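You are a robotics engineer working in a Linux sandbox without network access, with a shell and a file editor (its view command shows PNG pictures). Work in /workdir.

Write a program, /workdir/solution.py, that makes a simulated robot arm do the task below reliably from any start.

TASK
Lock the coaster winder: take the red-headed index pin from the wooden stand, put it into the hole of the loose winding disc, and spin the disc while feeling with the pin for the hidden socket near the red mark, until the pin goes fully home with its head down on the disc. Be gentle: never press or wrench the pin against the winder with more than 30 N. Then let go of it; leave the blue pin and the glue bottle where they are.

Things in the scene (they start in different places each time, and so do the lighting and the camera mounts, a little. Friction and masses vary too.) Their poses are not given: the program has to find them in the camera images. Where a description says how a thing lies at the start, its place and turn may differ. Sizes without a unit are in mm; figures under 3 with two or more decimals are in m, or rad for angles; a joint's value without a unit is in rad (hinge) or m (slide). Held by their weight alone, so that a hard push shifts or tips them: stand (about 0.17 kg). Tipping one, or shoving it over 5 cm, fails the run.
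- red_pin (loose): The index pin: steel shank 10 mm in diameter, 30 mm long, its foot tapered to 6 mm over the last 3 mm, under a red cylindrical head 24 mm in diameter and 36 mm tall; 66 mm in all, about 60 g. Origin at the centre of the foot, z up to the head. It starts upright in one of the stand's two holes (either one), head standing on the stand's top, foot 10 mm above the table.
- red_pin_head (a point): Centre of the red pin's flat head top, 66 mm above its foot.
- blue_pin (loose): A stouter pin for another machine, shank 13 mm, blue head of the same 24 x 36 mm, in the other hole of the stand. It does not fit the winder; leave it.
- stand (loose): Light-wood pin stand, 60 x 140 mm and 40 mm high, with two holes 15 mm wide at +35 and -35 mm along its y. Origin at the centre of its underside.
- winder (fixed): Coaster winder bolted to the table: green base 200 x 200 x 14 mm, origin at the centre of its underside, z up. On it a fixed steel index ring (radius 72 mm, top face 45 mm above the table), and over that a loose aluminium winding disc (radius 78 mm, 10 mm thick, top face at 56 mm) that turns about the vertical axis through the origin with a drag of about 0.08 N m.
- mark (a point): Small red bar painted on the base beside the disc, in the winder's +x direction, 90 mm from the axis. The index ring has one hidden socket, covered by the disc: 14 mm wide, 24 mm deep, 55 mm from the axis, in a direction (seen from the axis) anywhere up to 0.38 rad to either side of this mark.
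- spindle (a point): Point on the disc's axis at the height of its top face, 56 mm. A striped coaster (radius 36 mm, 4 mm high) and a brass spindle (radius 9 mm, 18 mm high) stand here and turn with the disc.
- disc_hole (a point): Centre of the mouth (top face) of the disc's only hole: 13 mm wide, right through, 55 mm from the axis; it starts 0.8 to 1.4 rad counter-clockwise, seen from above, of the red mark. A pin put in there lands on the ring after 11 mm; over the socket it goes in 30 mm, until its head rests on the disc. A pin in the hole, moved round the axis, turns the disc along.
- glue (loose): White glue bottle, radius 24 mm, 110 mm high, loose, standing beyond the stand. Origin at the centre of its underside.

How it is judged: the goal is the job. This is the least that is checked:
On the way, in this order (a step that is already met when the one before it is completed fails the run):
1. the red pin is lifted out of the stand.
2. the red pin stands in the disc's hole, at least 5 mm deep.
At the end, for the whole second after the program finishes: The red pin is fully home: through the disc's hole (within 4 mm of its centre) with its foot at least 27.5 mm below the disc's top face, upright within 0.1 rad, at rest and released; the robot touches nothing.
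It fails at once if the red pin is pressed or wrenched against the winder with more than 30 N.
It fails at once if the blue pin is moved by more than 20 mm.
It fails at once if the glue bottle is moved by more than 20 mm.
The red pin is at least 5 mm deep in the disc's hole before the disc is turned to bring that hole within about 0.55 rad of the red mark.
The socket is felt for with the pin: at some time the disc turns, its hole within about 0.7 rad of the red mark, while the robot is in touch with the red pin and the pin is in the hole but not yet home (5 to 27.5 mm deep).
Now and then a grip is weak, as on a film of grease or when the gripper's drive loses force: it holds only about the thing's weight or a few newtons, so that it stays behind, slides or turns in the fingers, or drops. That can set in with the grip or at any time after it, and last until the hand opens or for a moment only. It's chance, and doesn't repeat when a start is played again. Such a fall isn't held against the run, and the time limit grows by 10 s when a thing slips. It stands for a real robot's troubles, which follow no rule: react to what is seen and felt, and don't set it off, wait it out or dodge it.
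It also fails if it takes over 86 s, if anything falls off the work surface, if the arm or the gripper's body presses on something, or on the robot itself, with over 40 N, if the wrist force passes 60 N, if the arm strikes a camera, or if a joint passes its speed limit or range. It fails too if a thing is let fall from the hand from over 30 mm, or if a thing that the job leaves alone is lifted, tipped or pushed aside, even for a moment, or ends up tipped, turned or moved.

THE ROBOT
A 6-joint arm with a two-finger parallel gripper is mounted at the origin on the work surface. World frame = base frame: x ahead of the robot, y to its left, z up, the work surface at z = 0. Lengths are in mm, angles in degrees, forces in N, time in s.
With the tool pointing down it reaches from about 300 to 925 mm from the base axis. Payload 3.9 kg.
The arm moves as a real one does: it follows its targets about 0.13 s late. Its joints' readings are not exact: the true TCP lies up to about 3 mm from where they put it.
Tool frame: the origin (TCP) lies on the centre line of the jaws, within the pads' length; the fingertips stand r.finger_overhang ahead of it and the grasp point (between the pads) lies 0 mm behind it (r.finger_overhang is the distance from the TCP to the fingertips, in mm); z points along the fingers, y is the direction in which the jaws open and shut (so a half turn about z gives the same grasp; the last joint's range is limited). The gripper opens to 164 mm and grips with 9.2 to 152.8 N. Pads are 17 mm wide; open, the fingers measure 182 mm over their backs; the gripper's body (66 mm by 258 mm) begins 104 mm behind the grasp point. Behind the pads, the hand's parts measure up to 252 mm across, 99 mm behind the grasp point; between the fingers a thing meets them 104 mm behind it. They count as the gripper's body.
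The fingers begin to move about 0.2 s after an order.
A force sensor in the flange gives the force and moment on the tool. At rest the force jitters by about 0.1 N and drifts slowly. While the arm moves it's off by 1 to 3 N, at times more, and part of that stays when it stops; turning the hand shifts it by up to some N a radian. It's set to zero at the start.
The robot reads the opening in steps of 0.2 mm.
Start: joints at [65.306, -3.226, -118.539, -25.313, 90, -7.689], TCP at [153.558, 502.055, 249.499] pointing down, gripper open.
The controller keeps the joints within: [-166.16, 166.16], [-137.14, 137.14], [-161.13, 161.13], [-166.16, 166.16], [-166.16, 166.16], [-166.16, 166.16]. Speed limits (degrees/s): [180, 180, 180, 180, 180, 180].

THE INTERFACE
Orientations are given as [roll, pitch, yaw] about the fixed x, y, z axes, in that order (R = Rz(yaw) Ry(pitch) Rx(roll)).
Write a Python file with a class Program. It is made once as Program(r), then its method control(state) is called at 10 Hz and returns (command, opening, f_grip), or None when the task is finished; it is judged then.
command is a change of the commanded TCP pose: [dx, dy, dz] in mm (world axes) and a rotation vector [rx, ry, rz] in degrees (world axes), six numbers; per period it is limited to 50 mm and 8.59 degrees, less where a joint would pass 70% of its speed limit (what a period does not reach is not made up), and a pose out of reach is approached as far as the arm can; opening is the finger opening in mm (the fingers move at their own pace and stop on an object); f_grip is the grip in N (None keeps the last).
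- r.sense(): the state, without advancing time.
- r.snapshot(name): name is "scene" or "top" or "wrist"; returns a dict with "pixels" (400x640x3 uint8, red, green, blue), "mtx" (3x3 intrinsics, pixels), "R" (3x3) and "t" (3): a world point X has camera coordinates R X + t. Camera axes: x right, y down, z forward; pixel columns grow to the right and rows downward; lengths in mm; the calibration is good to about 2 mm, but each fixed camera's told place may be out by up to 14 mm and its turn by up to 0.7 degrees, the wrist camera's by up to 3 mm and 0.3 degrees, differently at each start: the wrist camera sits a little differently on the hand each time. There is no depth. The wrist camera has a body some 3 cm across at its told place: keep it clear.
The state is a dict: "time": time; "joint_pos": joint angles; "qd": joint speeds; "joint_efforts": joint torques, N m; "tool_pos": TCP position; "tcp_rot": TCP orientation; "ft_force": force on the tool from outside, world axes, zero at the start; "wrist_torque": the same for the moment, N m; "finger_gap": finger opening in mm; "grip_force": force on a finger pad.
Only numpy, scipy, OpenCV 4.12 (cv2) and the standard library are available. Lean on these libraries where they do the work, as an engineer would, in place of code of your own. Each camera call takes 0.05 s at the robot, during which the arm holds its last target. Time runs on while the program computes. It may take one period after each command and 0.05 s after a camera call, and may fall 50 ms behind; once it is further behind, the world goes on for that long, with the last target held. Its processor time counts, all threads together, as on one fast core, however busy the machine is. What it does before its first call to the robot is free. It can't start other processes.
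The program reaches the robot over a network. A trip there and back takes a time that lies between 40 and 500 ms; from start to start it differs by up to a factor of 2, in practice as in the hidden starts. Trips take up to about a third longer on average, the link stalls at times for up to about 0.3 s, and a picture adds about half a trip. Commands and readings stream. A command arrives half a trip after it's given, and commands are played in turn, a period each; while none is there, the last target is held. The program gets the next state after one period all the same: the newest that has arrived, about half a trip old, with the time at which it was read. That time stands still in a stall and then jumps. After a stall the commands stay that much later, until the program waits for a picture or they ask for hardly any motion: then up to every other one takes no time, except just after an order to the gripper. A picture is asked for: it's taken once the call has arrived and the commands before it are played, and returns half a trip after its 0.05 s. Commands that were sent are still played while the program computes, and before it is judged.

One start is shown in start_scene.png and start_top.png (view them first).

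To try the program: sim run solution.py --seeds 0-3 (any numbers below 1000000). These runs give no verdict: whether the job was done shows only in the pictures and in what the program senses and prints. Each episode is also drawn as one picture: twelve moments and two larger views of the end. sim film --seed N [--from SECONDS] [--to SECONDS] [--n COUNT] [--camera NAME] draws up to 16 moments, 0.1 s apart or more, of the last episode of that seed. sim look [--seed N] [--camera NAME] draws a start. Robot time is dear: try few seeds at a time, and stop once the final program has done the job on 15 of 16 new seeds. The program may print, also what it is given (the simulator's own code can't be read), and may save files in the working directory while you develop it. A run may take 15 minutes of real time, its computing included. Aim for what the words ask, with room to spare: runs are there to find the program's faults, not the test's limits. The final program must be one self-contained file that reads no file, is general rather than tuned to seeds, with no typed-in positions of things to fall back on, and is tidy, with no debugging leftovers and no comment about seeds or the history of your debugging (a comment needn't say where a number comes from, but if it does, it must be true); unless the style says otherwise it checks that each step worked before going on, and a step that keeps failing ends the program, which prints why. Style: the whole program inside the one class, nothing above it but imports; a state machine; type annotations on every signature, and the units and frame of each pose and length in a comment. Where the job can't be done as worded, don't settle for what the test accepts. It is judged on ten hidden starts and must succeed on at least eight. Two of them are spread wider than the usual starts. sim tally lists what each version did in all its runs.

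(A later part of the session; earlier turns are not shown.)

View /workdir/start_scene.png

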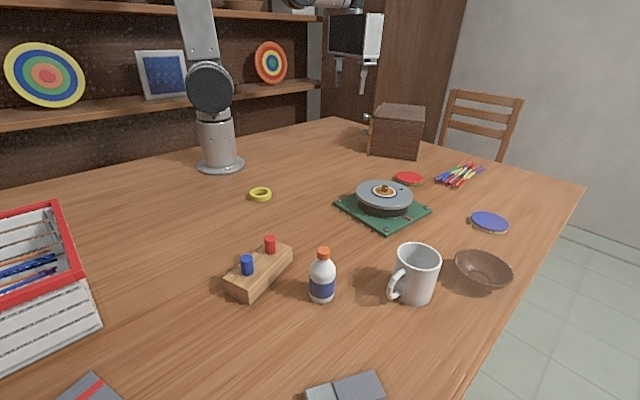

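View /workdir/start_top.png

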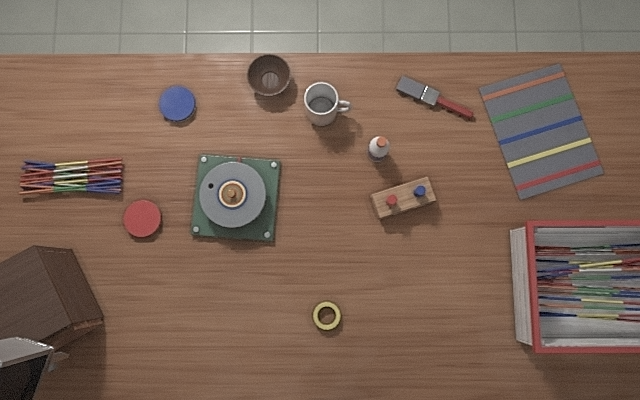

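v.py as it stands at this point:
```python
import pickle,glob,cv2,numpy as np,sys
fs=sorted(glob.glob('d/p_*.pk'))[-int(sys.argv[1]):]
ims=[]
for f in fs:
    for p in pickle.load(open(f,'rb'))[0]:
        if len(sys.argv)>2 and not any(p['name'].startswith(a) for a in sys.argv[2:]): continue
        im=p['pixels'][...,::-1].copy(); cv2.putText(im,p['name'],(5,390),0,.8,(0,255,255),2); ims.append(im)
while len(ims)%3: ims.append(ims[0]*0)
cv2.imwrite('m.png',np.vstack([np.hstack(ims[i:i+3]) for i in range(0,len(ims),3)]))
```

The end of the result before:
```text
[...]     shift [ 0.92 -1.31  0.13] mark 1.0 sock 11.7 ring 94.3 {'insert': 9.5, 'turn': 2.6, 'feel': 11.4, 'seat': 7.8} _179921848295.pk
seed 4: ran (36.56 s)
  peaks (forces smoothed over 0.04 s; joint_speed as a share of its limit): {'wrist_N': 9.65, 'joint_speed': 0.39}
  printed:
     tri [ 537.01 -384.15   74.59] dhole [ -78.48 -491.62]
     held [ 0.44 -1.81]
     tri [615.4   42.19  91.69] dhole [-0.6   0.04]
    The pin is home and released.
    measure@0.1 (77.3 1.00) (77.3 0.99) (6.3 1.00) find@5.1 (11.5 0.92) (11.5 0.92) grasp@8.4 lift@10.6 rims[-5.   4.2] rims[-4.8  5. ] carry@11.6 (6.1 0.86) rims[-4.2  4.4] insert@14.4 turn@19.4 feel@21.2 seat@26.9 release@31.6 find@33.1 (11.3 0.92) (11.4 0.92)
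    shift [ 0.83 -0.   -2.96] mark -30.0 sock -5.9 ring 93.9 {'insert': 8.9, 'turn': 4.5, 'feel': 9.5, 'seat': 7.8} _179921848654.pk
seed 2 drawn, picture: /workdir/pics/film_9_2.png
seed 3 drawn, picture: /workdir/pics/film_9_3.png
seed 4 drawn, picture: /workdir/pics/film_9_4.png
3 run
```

View /workdir/pics/film_9_2.png

```bash
cd /workdir; python3 v.py 3 carry find3 lift11; cat > lg.py <<'E'
import pickle,sys,numpy as np
np.set_printoptions(precision=2,suppress=True,linewidth=200)
pics,log=pickle.load(open('d/p_'+sys.argv[1]+'.pk','rb'))
for n,st,p,f in log:
    if float(sys.argv[2])<st['time']<float(sys.argv[3]): print(n,round(st['time'],2),p,st['tool_pos']-p,f,round(st['finger_gap'],1),round(st['grip_force'],1))
E
python3 lg.py 179921848450 15.5 30
```

View /workdir/m.png

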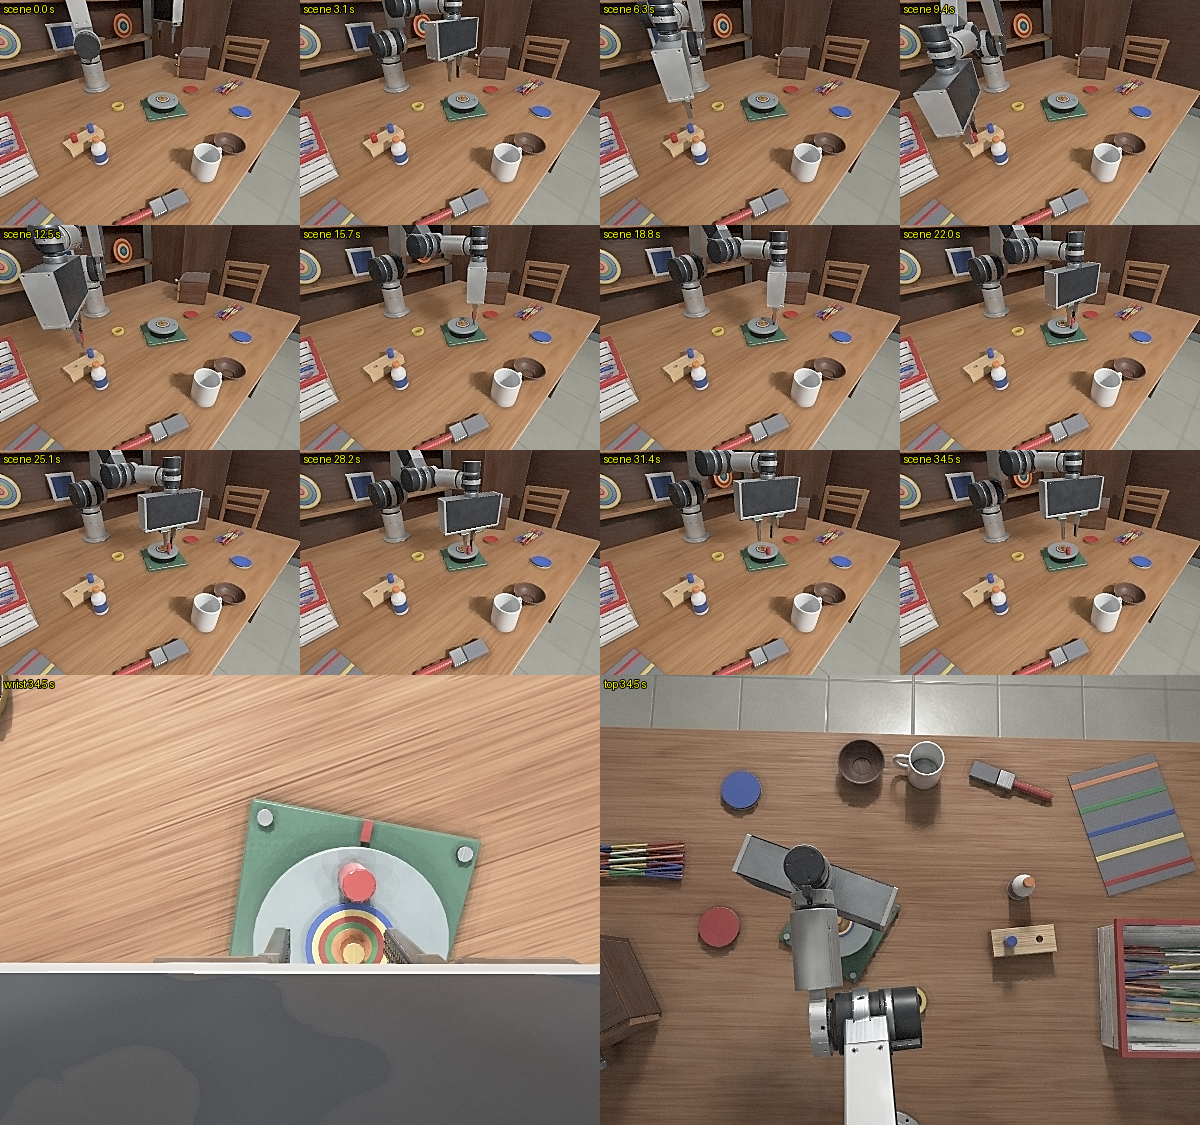

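```text
insert 15.51 [536.74 154.58 109.4 ] [ 0.09 -0.16  0.75] [0. 0. 0.] 23.4 25.0
insert 15.61 [536.74 154.58 108.8 ] [ 0.11 -0.07  1.31] [-0.07 -0.15  0.12] 23.4 25.0
insert 15.71 [536.74 154.58 108.39] [ 0.16 -0.11  1.45] [ 0.18 -0.48 -0.21] 23.4 25.0
insert 15.81 [536.74 154.58 107.83] [ 0.14 -0.11  1.45] [ 0.04 -0.16 -0.74] 23.4 25.0
insert 15.91 [536.74 154.58 107.26] [ 0.06 -0.11  1.45] [-0.04  0.16 -0.27] 23.4 25.0
insert 16.01 [536.74 154.58 106.74] [ 0.05 -0.07  1.45] [-0.21 -0.38 -0.02] 23.4 25.0
insert 16.11 [536.74 154.58 106.22] [ 0.08 -0.05  1.45] [-0.59 -0.36 -0.03] 23.4 25.0
insert 16.21 [536.74 154.58 105.62] [ 0.   -0.04  1.42] [ 0.29 -0.45 -0.37] 23.4 25.0
insert 16.31 [536.74 154.58 105.09] [ 0.03 -0.04  1.45] [ 0.13 -0.4  -0.2 ] 23.4 25.0
insert 16.41 [536.74 154.58 104.58] [ 0.07 -0.04  1.45] [ 0.13 -0.53 -0.68] 23.4 25.0
insert 16.51 [536.74 154.58 103.98] [ 0.03 -0.03  1.45] [ 0.34 -0.55 -0.51] 23.4 25.0
insert 16.61 [536.74 154.58 103.45] [ 0.01 -0.06  1.45] [-0.09 -0.05 -0.69] 23.4 25.0
insert 16.71 [536.74 154.58 102.94] [ 0.07 -0.04  1.45] [ 0.05 -0.54 -0.72] 23.4 25.0
insert 16.81 [536.74 154.58 102.34] [ 0.04 -0.06  1.44] [ 0.2  -0.87 -0.85] 23.4 25.0
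insert 16.91 [536.74 154.58 101.82] [ 0.04 -0.08  1.45] [ 0.11 -0.89 -0.25] 23.4 25.0
insert 17.01 [536.74 154.58 101.25] [ 0.03 -0.04  1.45] [ 0.06 -0.55 -0.91] 23.4 25.0
insert 17.11 [536.74 154.58 100.73] [ 0.04 -0.03  1.45] [-0.14 -0.56 -0.95] 23.4 25.0
insert 17.21 [536.74 154.58 100.17] [ 0.05 -0.06  1.45] [-0.35 -0.43 -1.01] 23.4 25.0
insert 17.31 [536.74 154.58  99.6 ] [ 0.05 -0.06  1.45] [-0.07 -0.47 -0.91] 23.4 25.0
insert 17.41 [536.74 154.58  99.05] [ 0.01 -0.04  1.45] [-0.35 -0.18 -0.99] 23.4 25.0
insert 17.51 [536.74 154.58  98.51] [ 0.03 -0.05  1.45] [ 0.15 -0.61 -1.15] 23.4 25.0
insert 17.61 [536.74 154.58  97.98] [ 0.07 -0.05  1.45] [-0.02 -0.63 -0.75] 23.4 25.0
insert 17.71 [536.74 154.58  97.39] [ 0.02 -0.1   1.45] [ 0.29 -1.1  -0.93] 23.4 25.0
insert 17.81 [536.74 154.58  96.87] [ 0.05 -0.06  1.45] [-0.14 -0.41 -0.6 ] 23.4 25.0
insert 17.91 [536.74 154.58  96.34] [ 0.06 -0.05  1.45] [-0.32 -0.58 -0.41] 23.4 25.0
insert 18.01 [536.74 154.58  95.74] [ 0.02 -0.06  1.45] [-0.15 -0.57 -0.61] 23.4 25.0
insert 18.11 [536.74 154.58  95.22] [ 0.02 -0.04  1.45] [-0.04 -0.35 -0.54] 23.4 25.0
insert 18.21 [536.74 154.58  94.67] [ 0.04 -0.05  1.45] [ 0.07 -0.48 -0.25] 23.4 25.0
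insert 18.31 [536.74 154.58  94.12] [ 0.04 -0.01  1.45] [ 0.19 -0.   -0.08] 23.4 25.0
insert 18.41 [536.74 154.58  93.58] [ 0.04 -0.05  1.45] [ 0.22  0.03 -0.04] 23.4 25.0
insert 18.51 [536.74 154.58  93.05] [ 0.05 -0.06  1.45] [-0.04 -0.07 -0.86] 23.4 25.0
insert 18.61 [536.74 154.58  92.58] [ 0.15 -0.04  1.45] [-1.08  0.05  2.33] 23.4 25.0
insert 18.71 [536.74 154.58  93.39] [0.57 0.05 0.55] [-1.52 -0.09  6.51] 23.4 25.0
insert 18.81 [536.74 154.58  94.89] [ 0.93  0.1  -1.01] [-2.45  0.12  9.31] 23.4 25.0
insert 18.91 [536.74 154.58  96.39] [ 0.96  0.11 -2.51] [-2.37 -0.5   8.78] 23.4 25.0
insert 19.01 [536.74 154.58  96.39] [ 0.42 -0.05 -2.41] [ 0.52 -0.87  2.65] 23.4 25.0
insert 19.11 [536.74 154.58  96.39] [-0.89 -0.23 -2.26] [-0.04 -0.31 -1.06] 23.4 25.0
turn 19.21 [537.08 154.22  96.39] [-1.26  0.1  -1.44] [0. 0. 0.] 23.4 25.0
turn 19.31 [537.89 153.13  96.39] [-1.66  1.23 -0.75] [ 0.24 -0.25 -0.15] 23.4 25.0
turn 19.41 [539.08 151.39  96.39] [-2.54  3.02 -0.46] [-0.04 -0.56 -0.77] 23.4 25.0
turn 19.51 [540.52 149.09  96.39] [-3.34  4.91 -0.09] [-0.11 -0.2  -0.63] 23.4 25.0
turn 19.61 [542.07 146.3   96.39] [-3.92  6.52  0.28] [-1.9   0.56 -0.63] 23.4 25.0
turn 19.71 [543.59 143.12  96.39] [-4.17  7.82  0.41] [-1.5   0.24 -0.61] 23.4 25.0
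turn 19.81 [544.97 139.66  96.39] [-4.11  8.8   0.41] [-1.69  1.25 -0.9 ] 23.4 25.0
turn 19.91 [546.13 136.04  96.39] [-3.71  9.53  0.47] [-1.86  1.15 -1.4 ] 23.4 25.0
turn 20.01 [547.02 132.43  96.39] [-3.15  9.96  0.48] [-1.93  0.26 -0.72] 23.4 25.0
turn 20.11 [547.64 128.95  96.39] [-2.45  9.94  0.51] [-1.62  1.29 -0.88] 23.4 25.0
turn 20.21 [548.01 125.79  96.39] [-1.73  9.51  0.54] [-1.33  1.67 -0.84] 23.4 25.0
turn 20.31 [548.17 123.08  96.39] [-1.02  8.73  0.55] [-1.38  0.96 -0.25] 23.4 25.0
turn 20.41 [548.21 120.97  96.39] [-0.27  7.52  0.54] [-2.41  0.81 -0.6 ] 23.4 25.0
turn 20.51 [548.19 119.61  96.39] [0.41 5.95 0.53] [-3.43  0.97 -0.22] 23.4 25.0
turn 20.61 [548.18 119.13  96.39] [0.57 3.95 0.36] [-2.2   1.6   0.47] 23.4 25.0
turn 20.71 [548.18 119.13  96.39] [0.58 2.11 0.35] [-1.53  1.24  0.05] 23.4 25.0
turn 20.81 [548.18 119.13  96.39] [0.41 0.94 0.23] [-2.04  0.85 -0.06] 23.4 25.0
turn 20.91 [548.18 119.13  96.39] [0.28 0.43 0.14] [-1.95  0.95  0.27] 23.4 25.0
feel 21.01 [548.18 119.13  95.79] [0.2  0.27 0.72] [0. 0. 0.] 23.4 25.0
feel 21.11 [548.18 119.13  95.19] [0.12 0.21 1.26] [ 0.02  0.29 -0.28] 23.4 25.0
feel 21.21 [548.18 119.13  95.08] [0.16 0.18 1.42] [-0.4  -0.01 -0.36] 23.4 25.0
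feel 21.31 [548.18 119.13  94.89] [0.28 0.14 1.42] [-0.52  0.2  -0.07] 23.4 25.0
feel 21.41 [548.18 119.13  94.32] [0.19 0.07 1.42] [-0.23 -0.35 -0.29] 23.4 25.0
feel 21.51 [548.18 119.13  93.93] [0.14 0.02 1.42] [-0.21 -0.1  -0.04] 23.4 25.0
feel 21.61 [548.18 119.13  93.48] [ 0.17 -0.01  1.42] [-0.22 -0.29 -0.12] 23.4 25.0
feel 21.71 [548.18 119.13  92.88] [ 0.08 -0.05  1.42] [ 0.19 -0.28  0.4 ] 23.4 25.0
feel 21.81 [548.18 119.13  92.6 ] [ 0.28 -0.04  1.42] [-1.   -0.26  3.38] 23.4 25.0
feel 21.91 [548.18 119.13  93.4 ] [ 0.67 -0.02  0.52] [-2.49 -1.14  8.5 ] 23.4 25.0
feel 22.01 [548.18 119.13  93.45] [ 1.   -0.02  0.46] [-3.25 -1.41 11.18] 23.4 25.0
feel 22.11 [548.18 119.13  93.5 ] [0.98 0.01 0.4 ] [-3.65 -1.21 10.72] 23.4 25.0
feel 22.21 [548.18 119.13  93.55] [ 0.94 -0.02  0.31] [-3.2  -1.15 11.71] 23.4 25.0
feel 22.31 [548.18 119.13  93.61] [ 0.92 -0.04  0.23] [-3.01 -1.01 12.01] 23.4 25.0
feel 22.41 [548.18 119.13  93.67] [ 0.86 -0.02  0.2 ] [-2.96 -1.48 11.55] 23.4 25.0
feel 22.51 [548.18 119.13  93.72] [ 0.82 -0.04  0.17] [-2.89 -1.2  11.29] 23.4 25.0
feel 22.61 [548.18 119.13  93.76] [ 0.77 -0.05  0.12] [-2.76 -1.16 10.59] 23.4 25.0
feel 22.71 [548.18 119.13  93.8 ] [ 0.73 -0.04  0.09] [-2.57 -1.14 10.34] 23.4 25.0
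feel 22.81 [548.18 119.13  93.84] [ 0.67 -0.    0.04] [-2.18 -1.04  9.85] 23.4 25.0
feel 22.91 [548.18 119.13  93.87] [ 0.62 -0.05 -0.01] [-2.39 -1.08  9.58] 23.4 25.0
feel 23.01 [548.15 118.33  93.89] [0.65 0.76 0.01] [-2.06 -0.91  9.34] 23.4 25.0
feel 23.11 [548.1  117.53  93.9 ] [0.67 1.57 0.02] [-2.07 -1.09  9.13] 23.4 25.0
feel 23.21 [548.04 116.73  93.91] [0.73 2.08 0.01] [-1.74  1.23  7.42] 23.4 25.0
feel 23.31 [547.97 115.93  93.9 ] [0.89 2.19 0.07] [-1.7   1.17  6.2 ] 23.4 25.0
feel 23.41 [547.89 115.14  93.89] [0.93 2.22 0.06] [-1.32  1.41  6.01] 23.4 25.0
feel 23.51 [547.8  114.34  93.89] [0.97 2.23 0.09] [-1.48  1.02  6.72] 23.4 25.0
feel 23.61 [547.7  113.55  93.89] [0.96 2.24 0.05] [-0.71  1.67  6.54] 23.4 25.0
feel 23.71 [547.58 112.76  93.88] [0.97 2.2  0.03] [-1.09  1.43  6.81] 23.4 25.0
feel 23.81 [547.46 111.97  93.89] [1.01 2.21 0.05] [-1.27  0.91  7.25] 23.4 25.0
feel 23.91 [547.32 111.18  93.89] [1.04 2.21 0.08] [-0.74  1.57  7.17] 23.4 25.0
feel 24.01 [547.17 110.39  93.88] [1.04 2.21 0.04] [-0.43  1.67  6.21] 23.4 25.0
feel 24.11 [547.01 109.61  93.88] [1.12 2.2  0.05] [-0.17  1.86  6.8 ] 23.4 25.0
feel 24.21 [546.84 108.83  93.88] [1.17 2.19 0.09] [-0.15  1.43  6.53] 23.4 25.0
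feel 24.31 [546.66 108.05  93.87] [1.19 2.18 0.09] [-0.53  0.95  5.88] 23.4 25.0
feel 24.41 [546.46 107.27  93.86] [1.2  2.14 0.06] [-0.44  0.92  6.03] 23.4 25.0
feel 24.51 [546.25 106.5   93.85] [1.22 2.13 0.05] [-0.19  0.96  5.6 ] 23.4 25.0
feel 24.61 [546.04 105.73  93.83] [ 1.19  2.12 -0.01] [0.08 0.9  5.29] 23.4 25.0
feel 24.71 [545.81 104.96  93.81] [ 1.14  2.07 -0.07] [-0.42  0.35  4.36] 23.4 25.0
feel 24.81 [545.57 104.2   93.76] [ 0.67  1.94 -0.36] [ 0.02 -0.29 -0.18] 23.4 25.0
seat 24.91 [545.11 102.83  94.41] [ 0.66  2.44 -1.16] [ 0.81 -0.08 -0.24] 23.4 25.0
seat 25.01 [545.11 102.83  94.41] [ 0.3   1.64 -1.16] [ 0.51  0.21 -0.73] 23.4 25.0
seat 25.11 [545.11 102.83  94.41] [ 0.11  0.65 -0.63] [ 0.17 -0.   -1.2 ] 23.4 25.0
seat 25.21 [545.11 102.83  94.41] [ 0.19  0.06 -0.08] [ 0.07 -0.17 -1.14] 23.4 25.0
seat 25.31 [545.11 102.83  93.81] [ 0.17 -0.06  0.63] [ 0.15  0.03 -1.79] 23.4 25.0
seat 25.41 [545.11 102.83  93.21] [ 0.15 -0.09  1.25] [-0.24  0.06 -1.35] 23.4 25.0
seat 25.51 [545.11 102.83  93.1 ] [ 0.09 -0.11  1.33] [-0.01 -0.1  -0.27] 23.4 25.0
seat 25.61 [545.11 102.83  92.84] [ 0.09 -0.12  1.33] [-0.2  -0.4  -0.29] 23.4 25.0
seat 25.71 [545.11 102.83  92.37] [ 0.09 -0.09  1.33] [-0.03 -0.51 -0.17] 23.4 25.0
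seat 25.81 [545.11 102.83  91.97] [ 0.1  -0.1   1.33] [ 0.11 -0.28 -0.17] 23.4 25.0
seat 25.91 [545.11 102.83  91.48] [ 0.07 -0.12  1.33] [ 0.3  -0.46 -0.19] 23.4 25.0
seat 26.01 [545.11 102.83  90.99] [ 0.06 -0.13  1.33] [ 0.39 -0.2   0.05] 23.4 25.0
seat 26.11 [545.11 102.83  90.54] [ 0.09 -0.12  1.33] [ 0.34 -0.71  0.14] 23.4 25.0
seat 26.21 [545.11 102.83  90.  ] [ 0.05 -0.14  1.33] [ 0.42 -0.73  0.5 ] 23.4 25.0
seat 26.31 [545.11 102.83  89.49] [ 0.01 -0.08  1.33] [-0.09 -0.98 -0.05] 23.4 25.0
seat 26.41 [545.11 102.83  89.03] [ 0.06 -0.1   1.33] [-0.16 -0.68  0.18] 23.4 25.0
seat 26.51 [545.11 102.83  88.49] [ 0.04 -0.11  1.33] [-0.01 -0.55 -0.08] 23.4 25.0
seat 26.61 [545.11 102.83  87.99] [ 0.06 -0.1   1.33] [ 0.05 -0.91  0.  ] 23.4 25.0
seat 26.71 [545.11 102.83  87.51] [ 0.08 -0.09  1.33] [-0.26 -1.12 -0.09] 23.4 25.0
seat 26.81 [545.11 102.83  86.97] [ 0.02 -0.1   1.33] [-0.64 -1.25  0.58] 23.4 25.0
seat 26.91 [545.11 102.83  86.46] [ 0.04 -0.1   1.33] [-0.27 -1.11  0.69] 23.4 25.0
seat 27.01 [545.11 102.83  85.99] [ 0.05 -0.06  1.33] [-0.25 -0.77  0.16] 23.4 25.0
seat 27.11 [545.11 102.83  85.49] [ 0.06 -0.08  1.33] [-0.3  -1.1   0.07] 23.4 25.0
seat 27.21 [545.11 102.83  84.97] [ 0.06 -0.1   1.33] [-0.03 -0.98  0.19] 23.4 25.0
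seat 27.31 [545.11 102.83  84.48] [ 0.03 -0.13  1.33] [-0.28 -0.79  0.55] 23.4 25.0
seat 27.41 [545.11 102.83  83.93] [ 0.01 -0.11  1.33] [-0.32 -0.97  0.44] 23.4 25.0
seat 27.51 [545.11 102.83  83.48] [ 0.07 -0.16  1.33] [-0.55 -0.57  0.48] 23.4 25.0
seat 27.61 [545.11 102.83  82.93] [ 0.05 -0.15  1.33] [-0.16 -0.92  0.44] 23.4 25.0
seat 27.71 [545.11 102.83  82.44] [ 0.05 -0.14  1.33] [ 0.14 -0.49  0.5 ] 23.4 25.0
seat 27.81 [545.11 102.83  81.94] [ 0.05 -0.12  1.33] [ 0.21 -0.86  0.4 ] 23.4 25.0
seat 27.91 [545.11 102.83  81.46] [ 0.09 -0.13  1.33] [-0.11 -0.55  1.04] 23.4 25.0
seat 28.01 [545.11 102.83  80.88] [-0.01 -0.13  1.33] [ 0.31 -0.4   0.34] 23.4 25.0
seat 28.11 [545.11 102.83  80.45] [ 0.06 -0.12  1.33] [ 0.11 -0.43  0.54] 23.4 25.0
seat 28.21 [545.11 102.83  79.92] [ 0.06 -0.15  1.33] [ 0.17 -0.62  0.45] 23.4 25.0
seat 28.31 [545.11 102.83  79.39] [ 0.02 -0.14  1.33] [-0.23 -0.68  0.34] 23.4 25.0
seat 28.41 [545.11 102.83  78.86] [ 0.01 -0.16  1.33] [ 0.05 -0.54  0.54] 23.4 25.0
seat 28.51 [545.11 102.83  78.39] [ 0.04 -0.14  1.33] [ 0.3  -1.03  0.04] 23.4 25.0
seat 28.61 [545.11 102.83  77.88] [ 0.05 -0.15  1.33] [ 0.3  -0.67  0.21] 23.4 25.0
seat 28.71 [545.11 102.83  77.38] [ 0.07 -0.18  1.33] [ 0.43 -1.44  0.52] 23.4 25.0
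seat 28.81 [545.11 102.83  76.89] [ 0.06 -0.14  1.33] [ 0.76 -1.05  0.73] 23.4 25.0
seat 28.91 [545.11 102.83  76.37] [ 0.05 -0.15  1.33] [ 0.15 -0.67  0.72] 23.4 25.0
seat 29.01 [545.11 102.83  75.86] [ 0.02 -0.14  1.33] [ 0.25 -0.95  0.33] 23.4 25.0
seat 29.11 [545.11 102.83  75.38] [ 0.03 -0.13  1.33] [ 0.23 -1.22  0.29] 23.4 25.0
seat 29.21 [545.11 102.83  74.88] [ 0.08 -0.16  1.33] [-0.05 -1.5   0.38] 23.4 25.0
seat 29.31 [545.11 102.83  74.38] [ 0.07 -0.15  1.33] [-0.04 -1.18  0.1 ] 23.4 25.0
seat 29.41 [545.11 102.83  73.88] [ 0.04 -0.14  1.33] [-0.32 -1.33  0.2 ] 23.4 25.0
seat 29.51 [545.11 102.83  74.61] [ 0.38 -0.14  0.43] [-2.13 -2.22  5.85] 23.4 25.0
release 29.61 [545.11 102.83  75.26] [ 0.76 -0.11 -0.3 ] [-2.71 -2.04  9.08] 23.4 25.0
release 29.71 [545.11 102.83  75.26] [ 0.83 -0.1  -0.26] [-2.93 -2.03  8.74] 23.4 25.0
release 29.81 [545.11 102.83  75.26] [ 0.71 -0.09 -0.22] [ 0.63 -1.45  5.23] 23.4 25.0
release 29.91 [545.11 102.83  75.26] [ 0.47 -0.1  -0.21] [ 0.51 -1.77  4.94] 23.4 25.0
```

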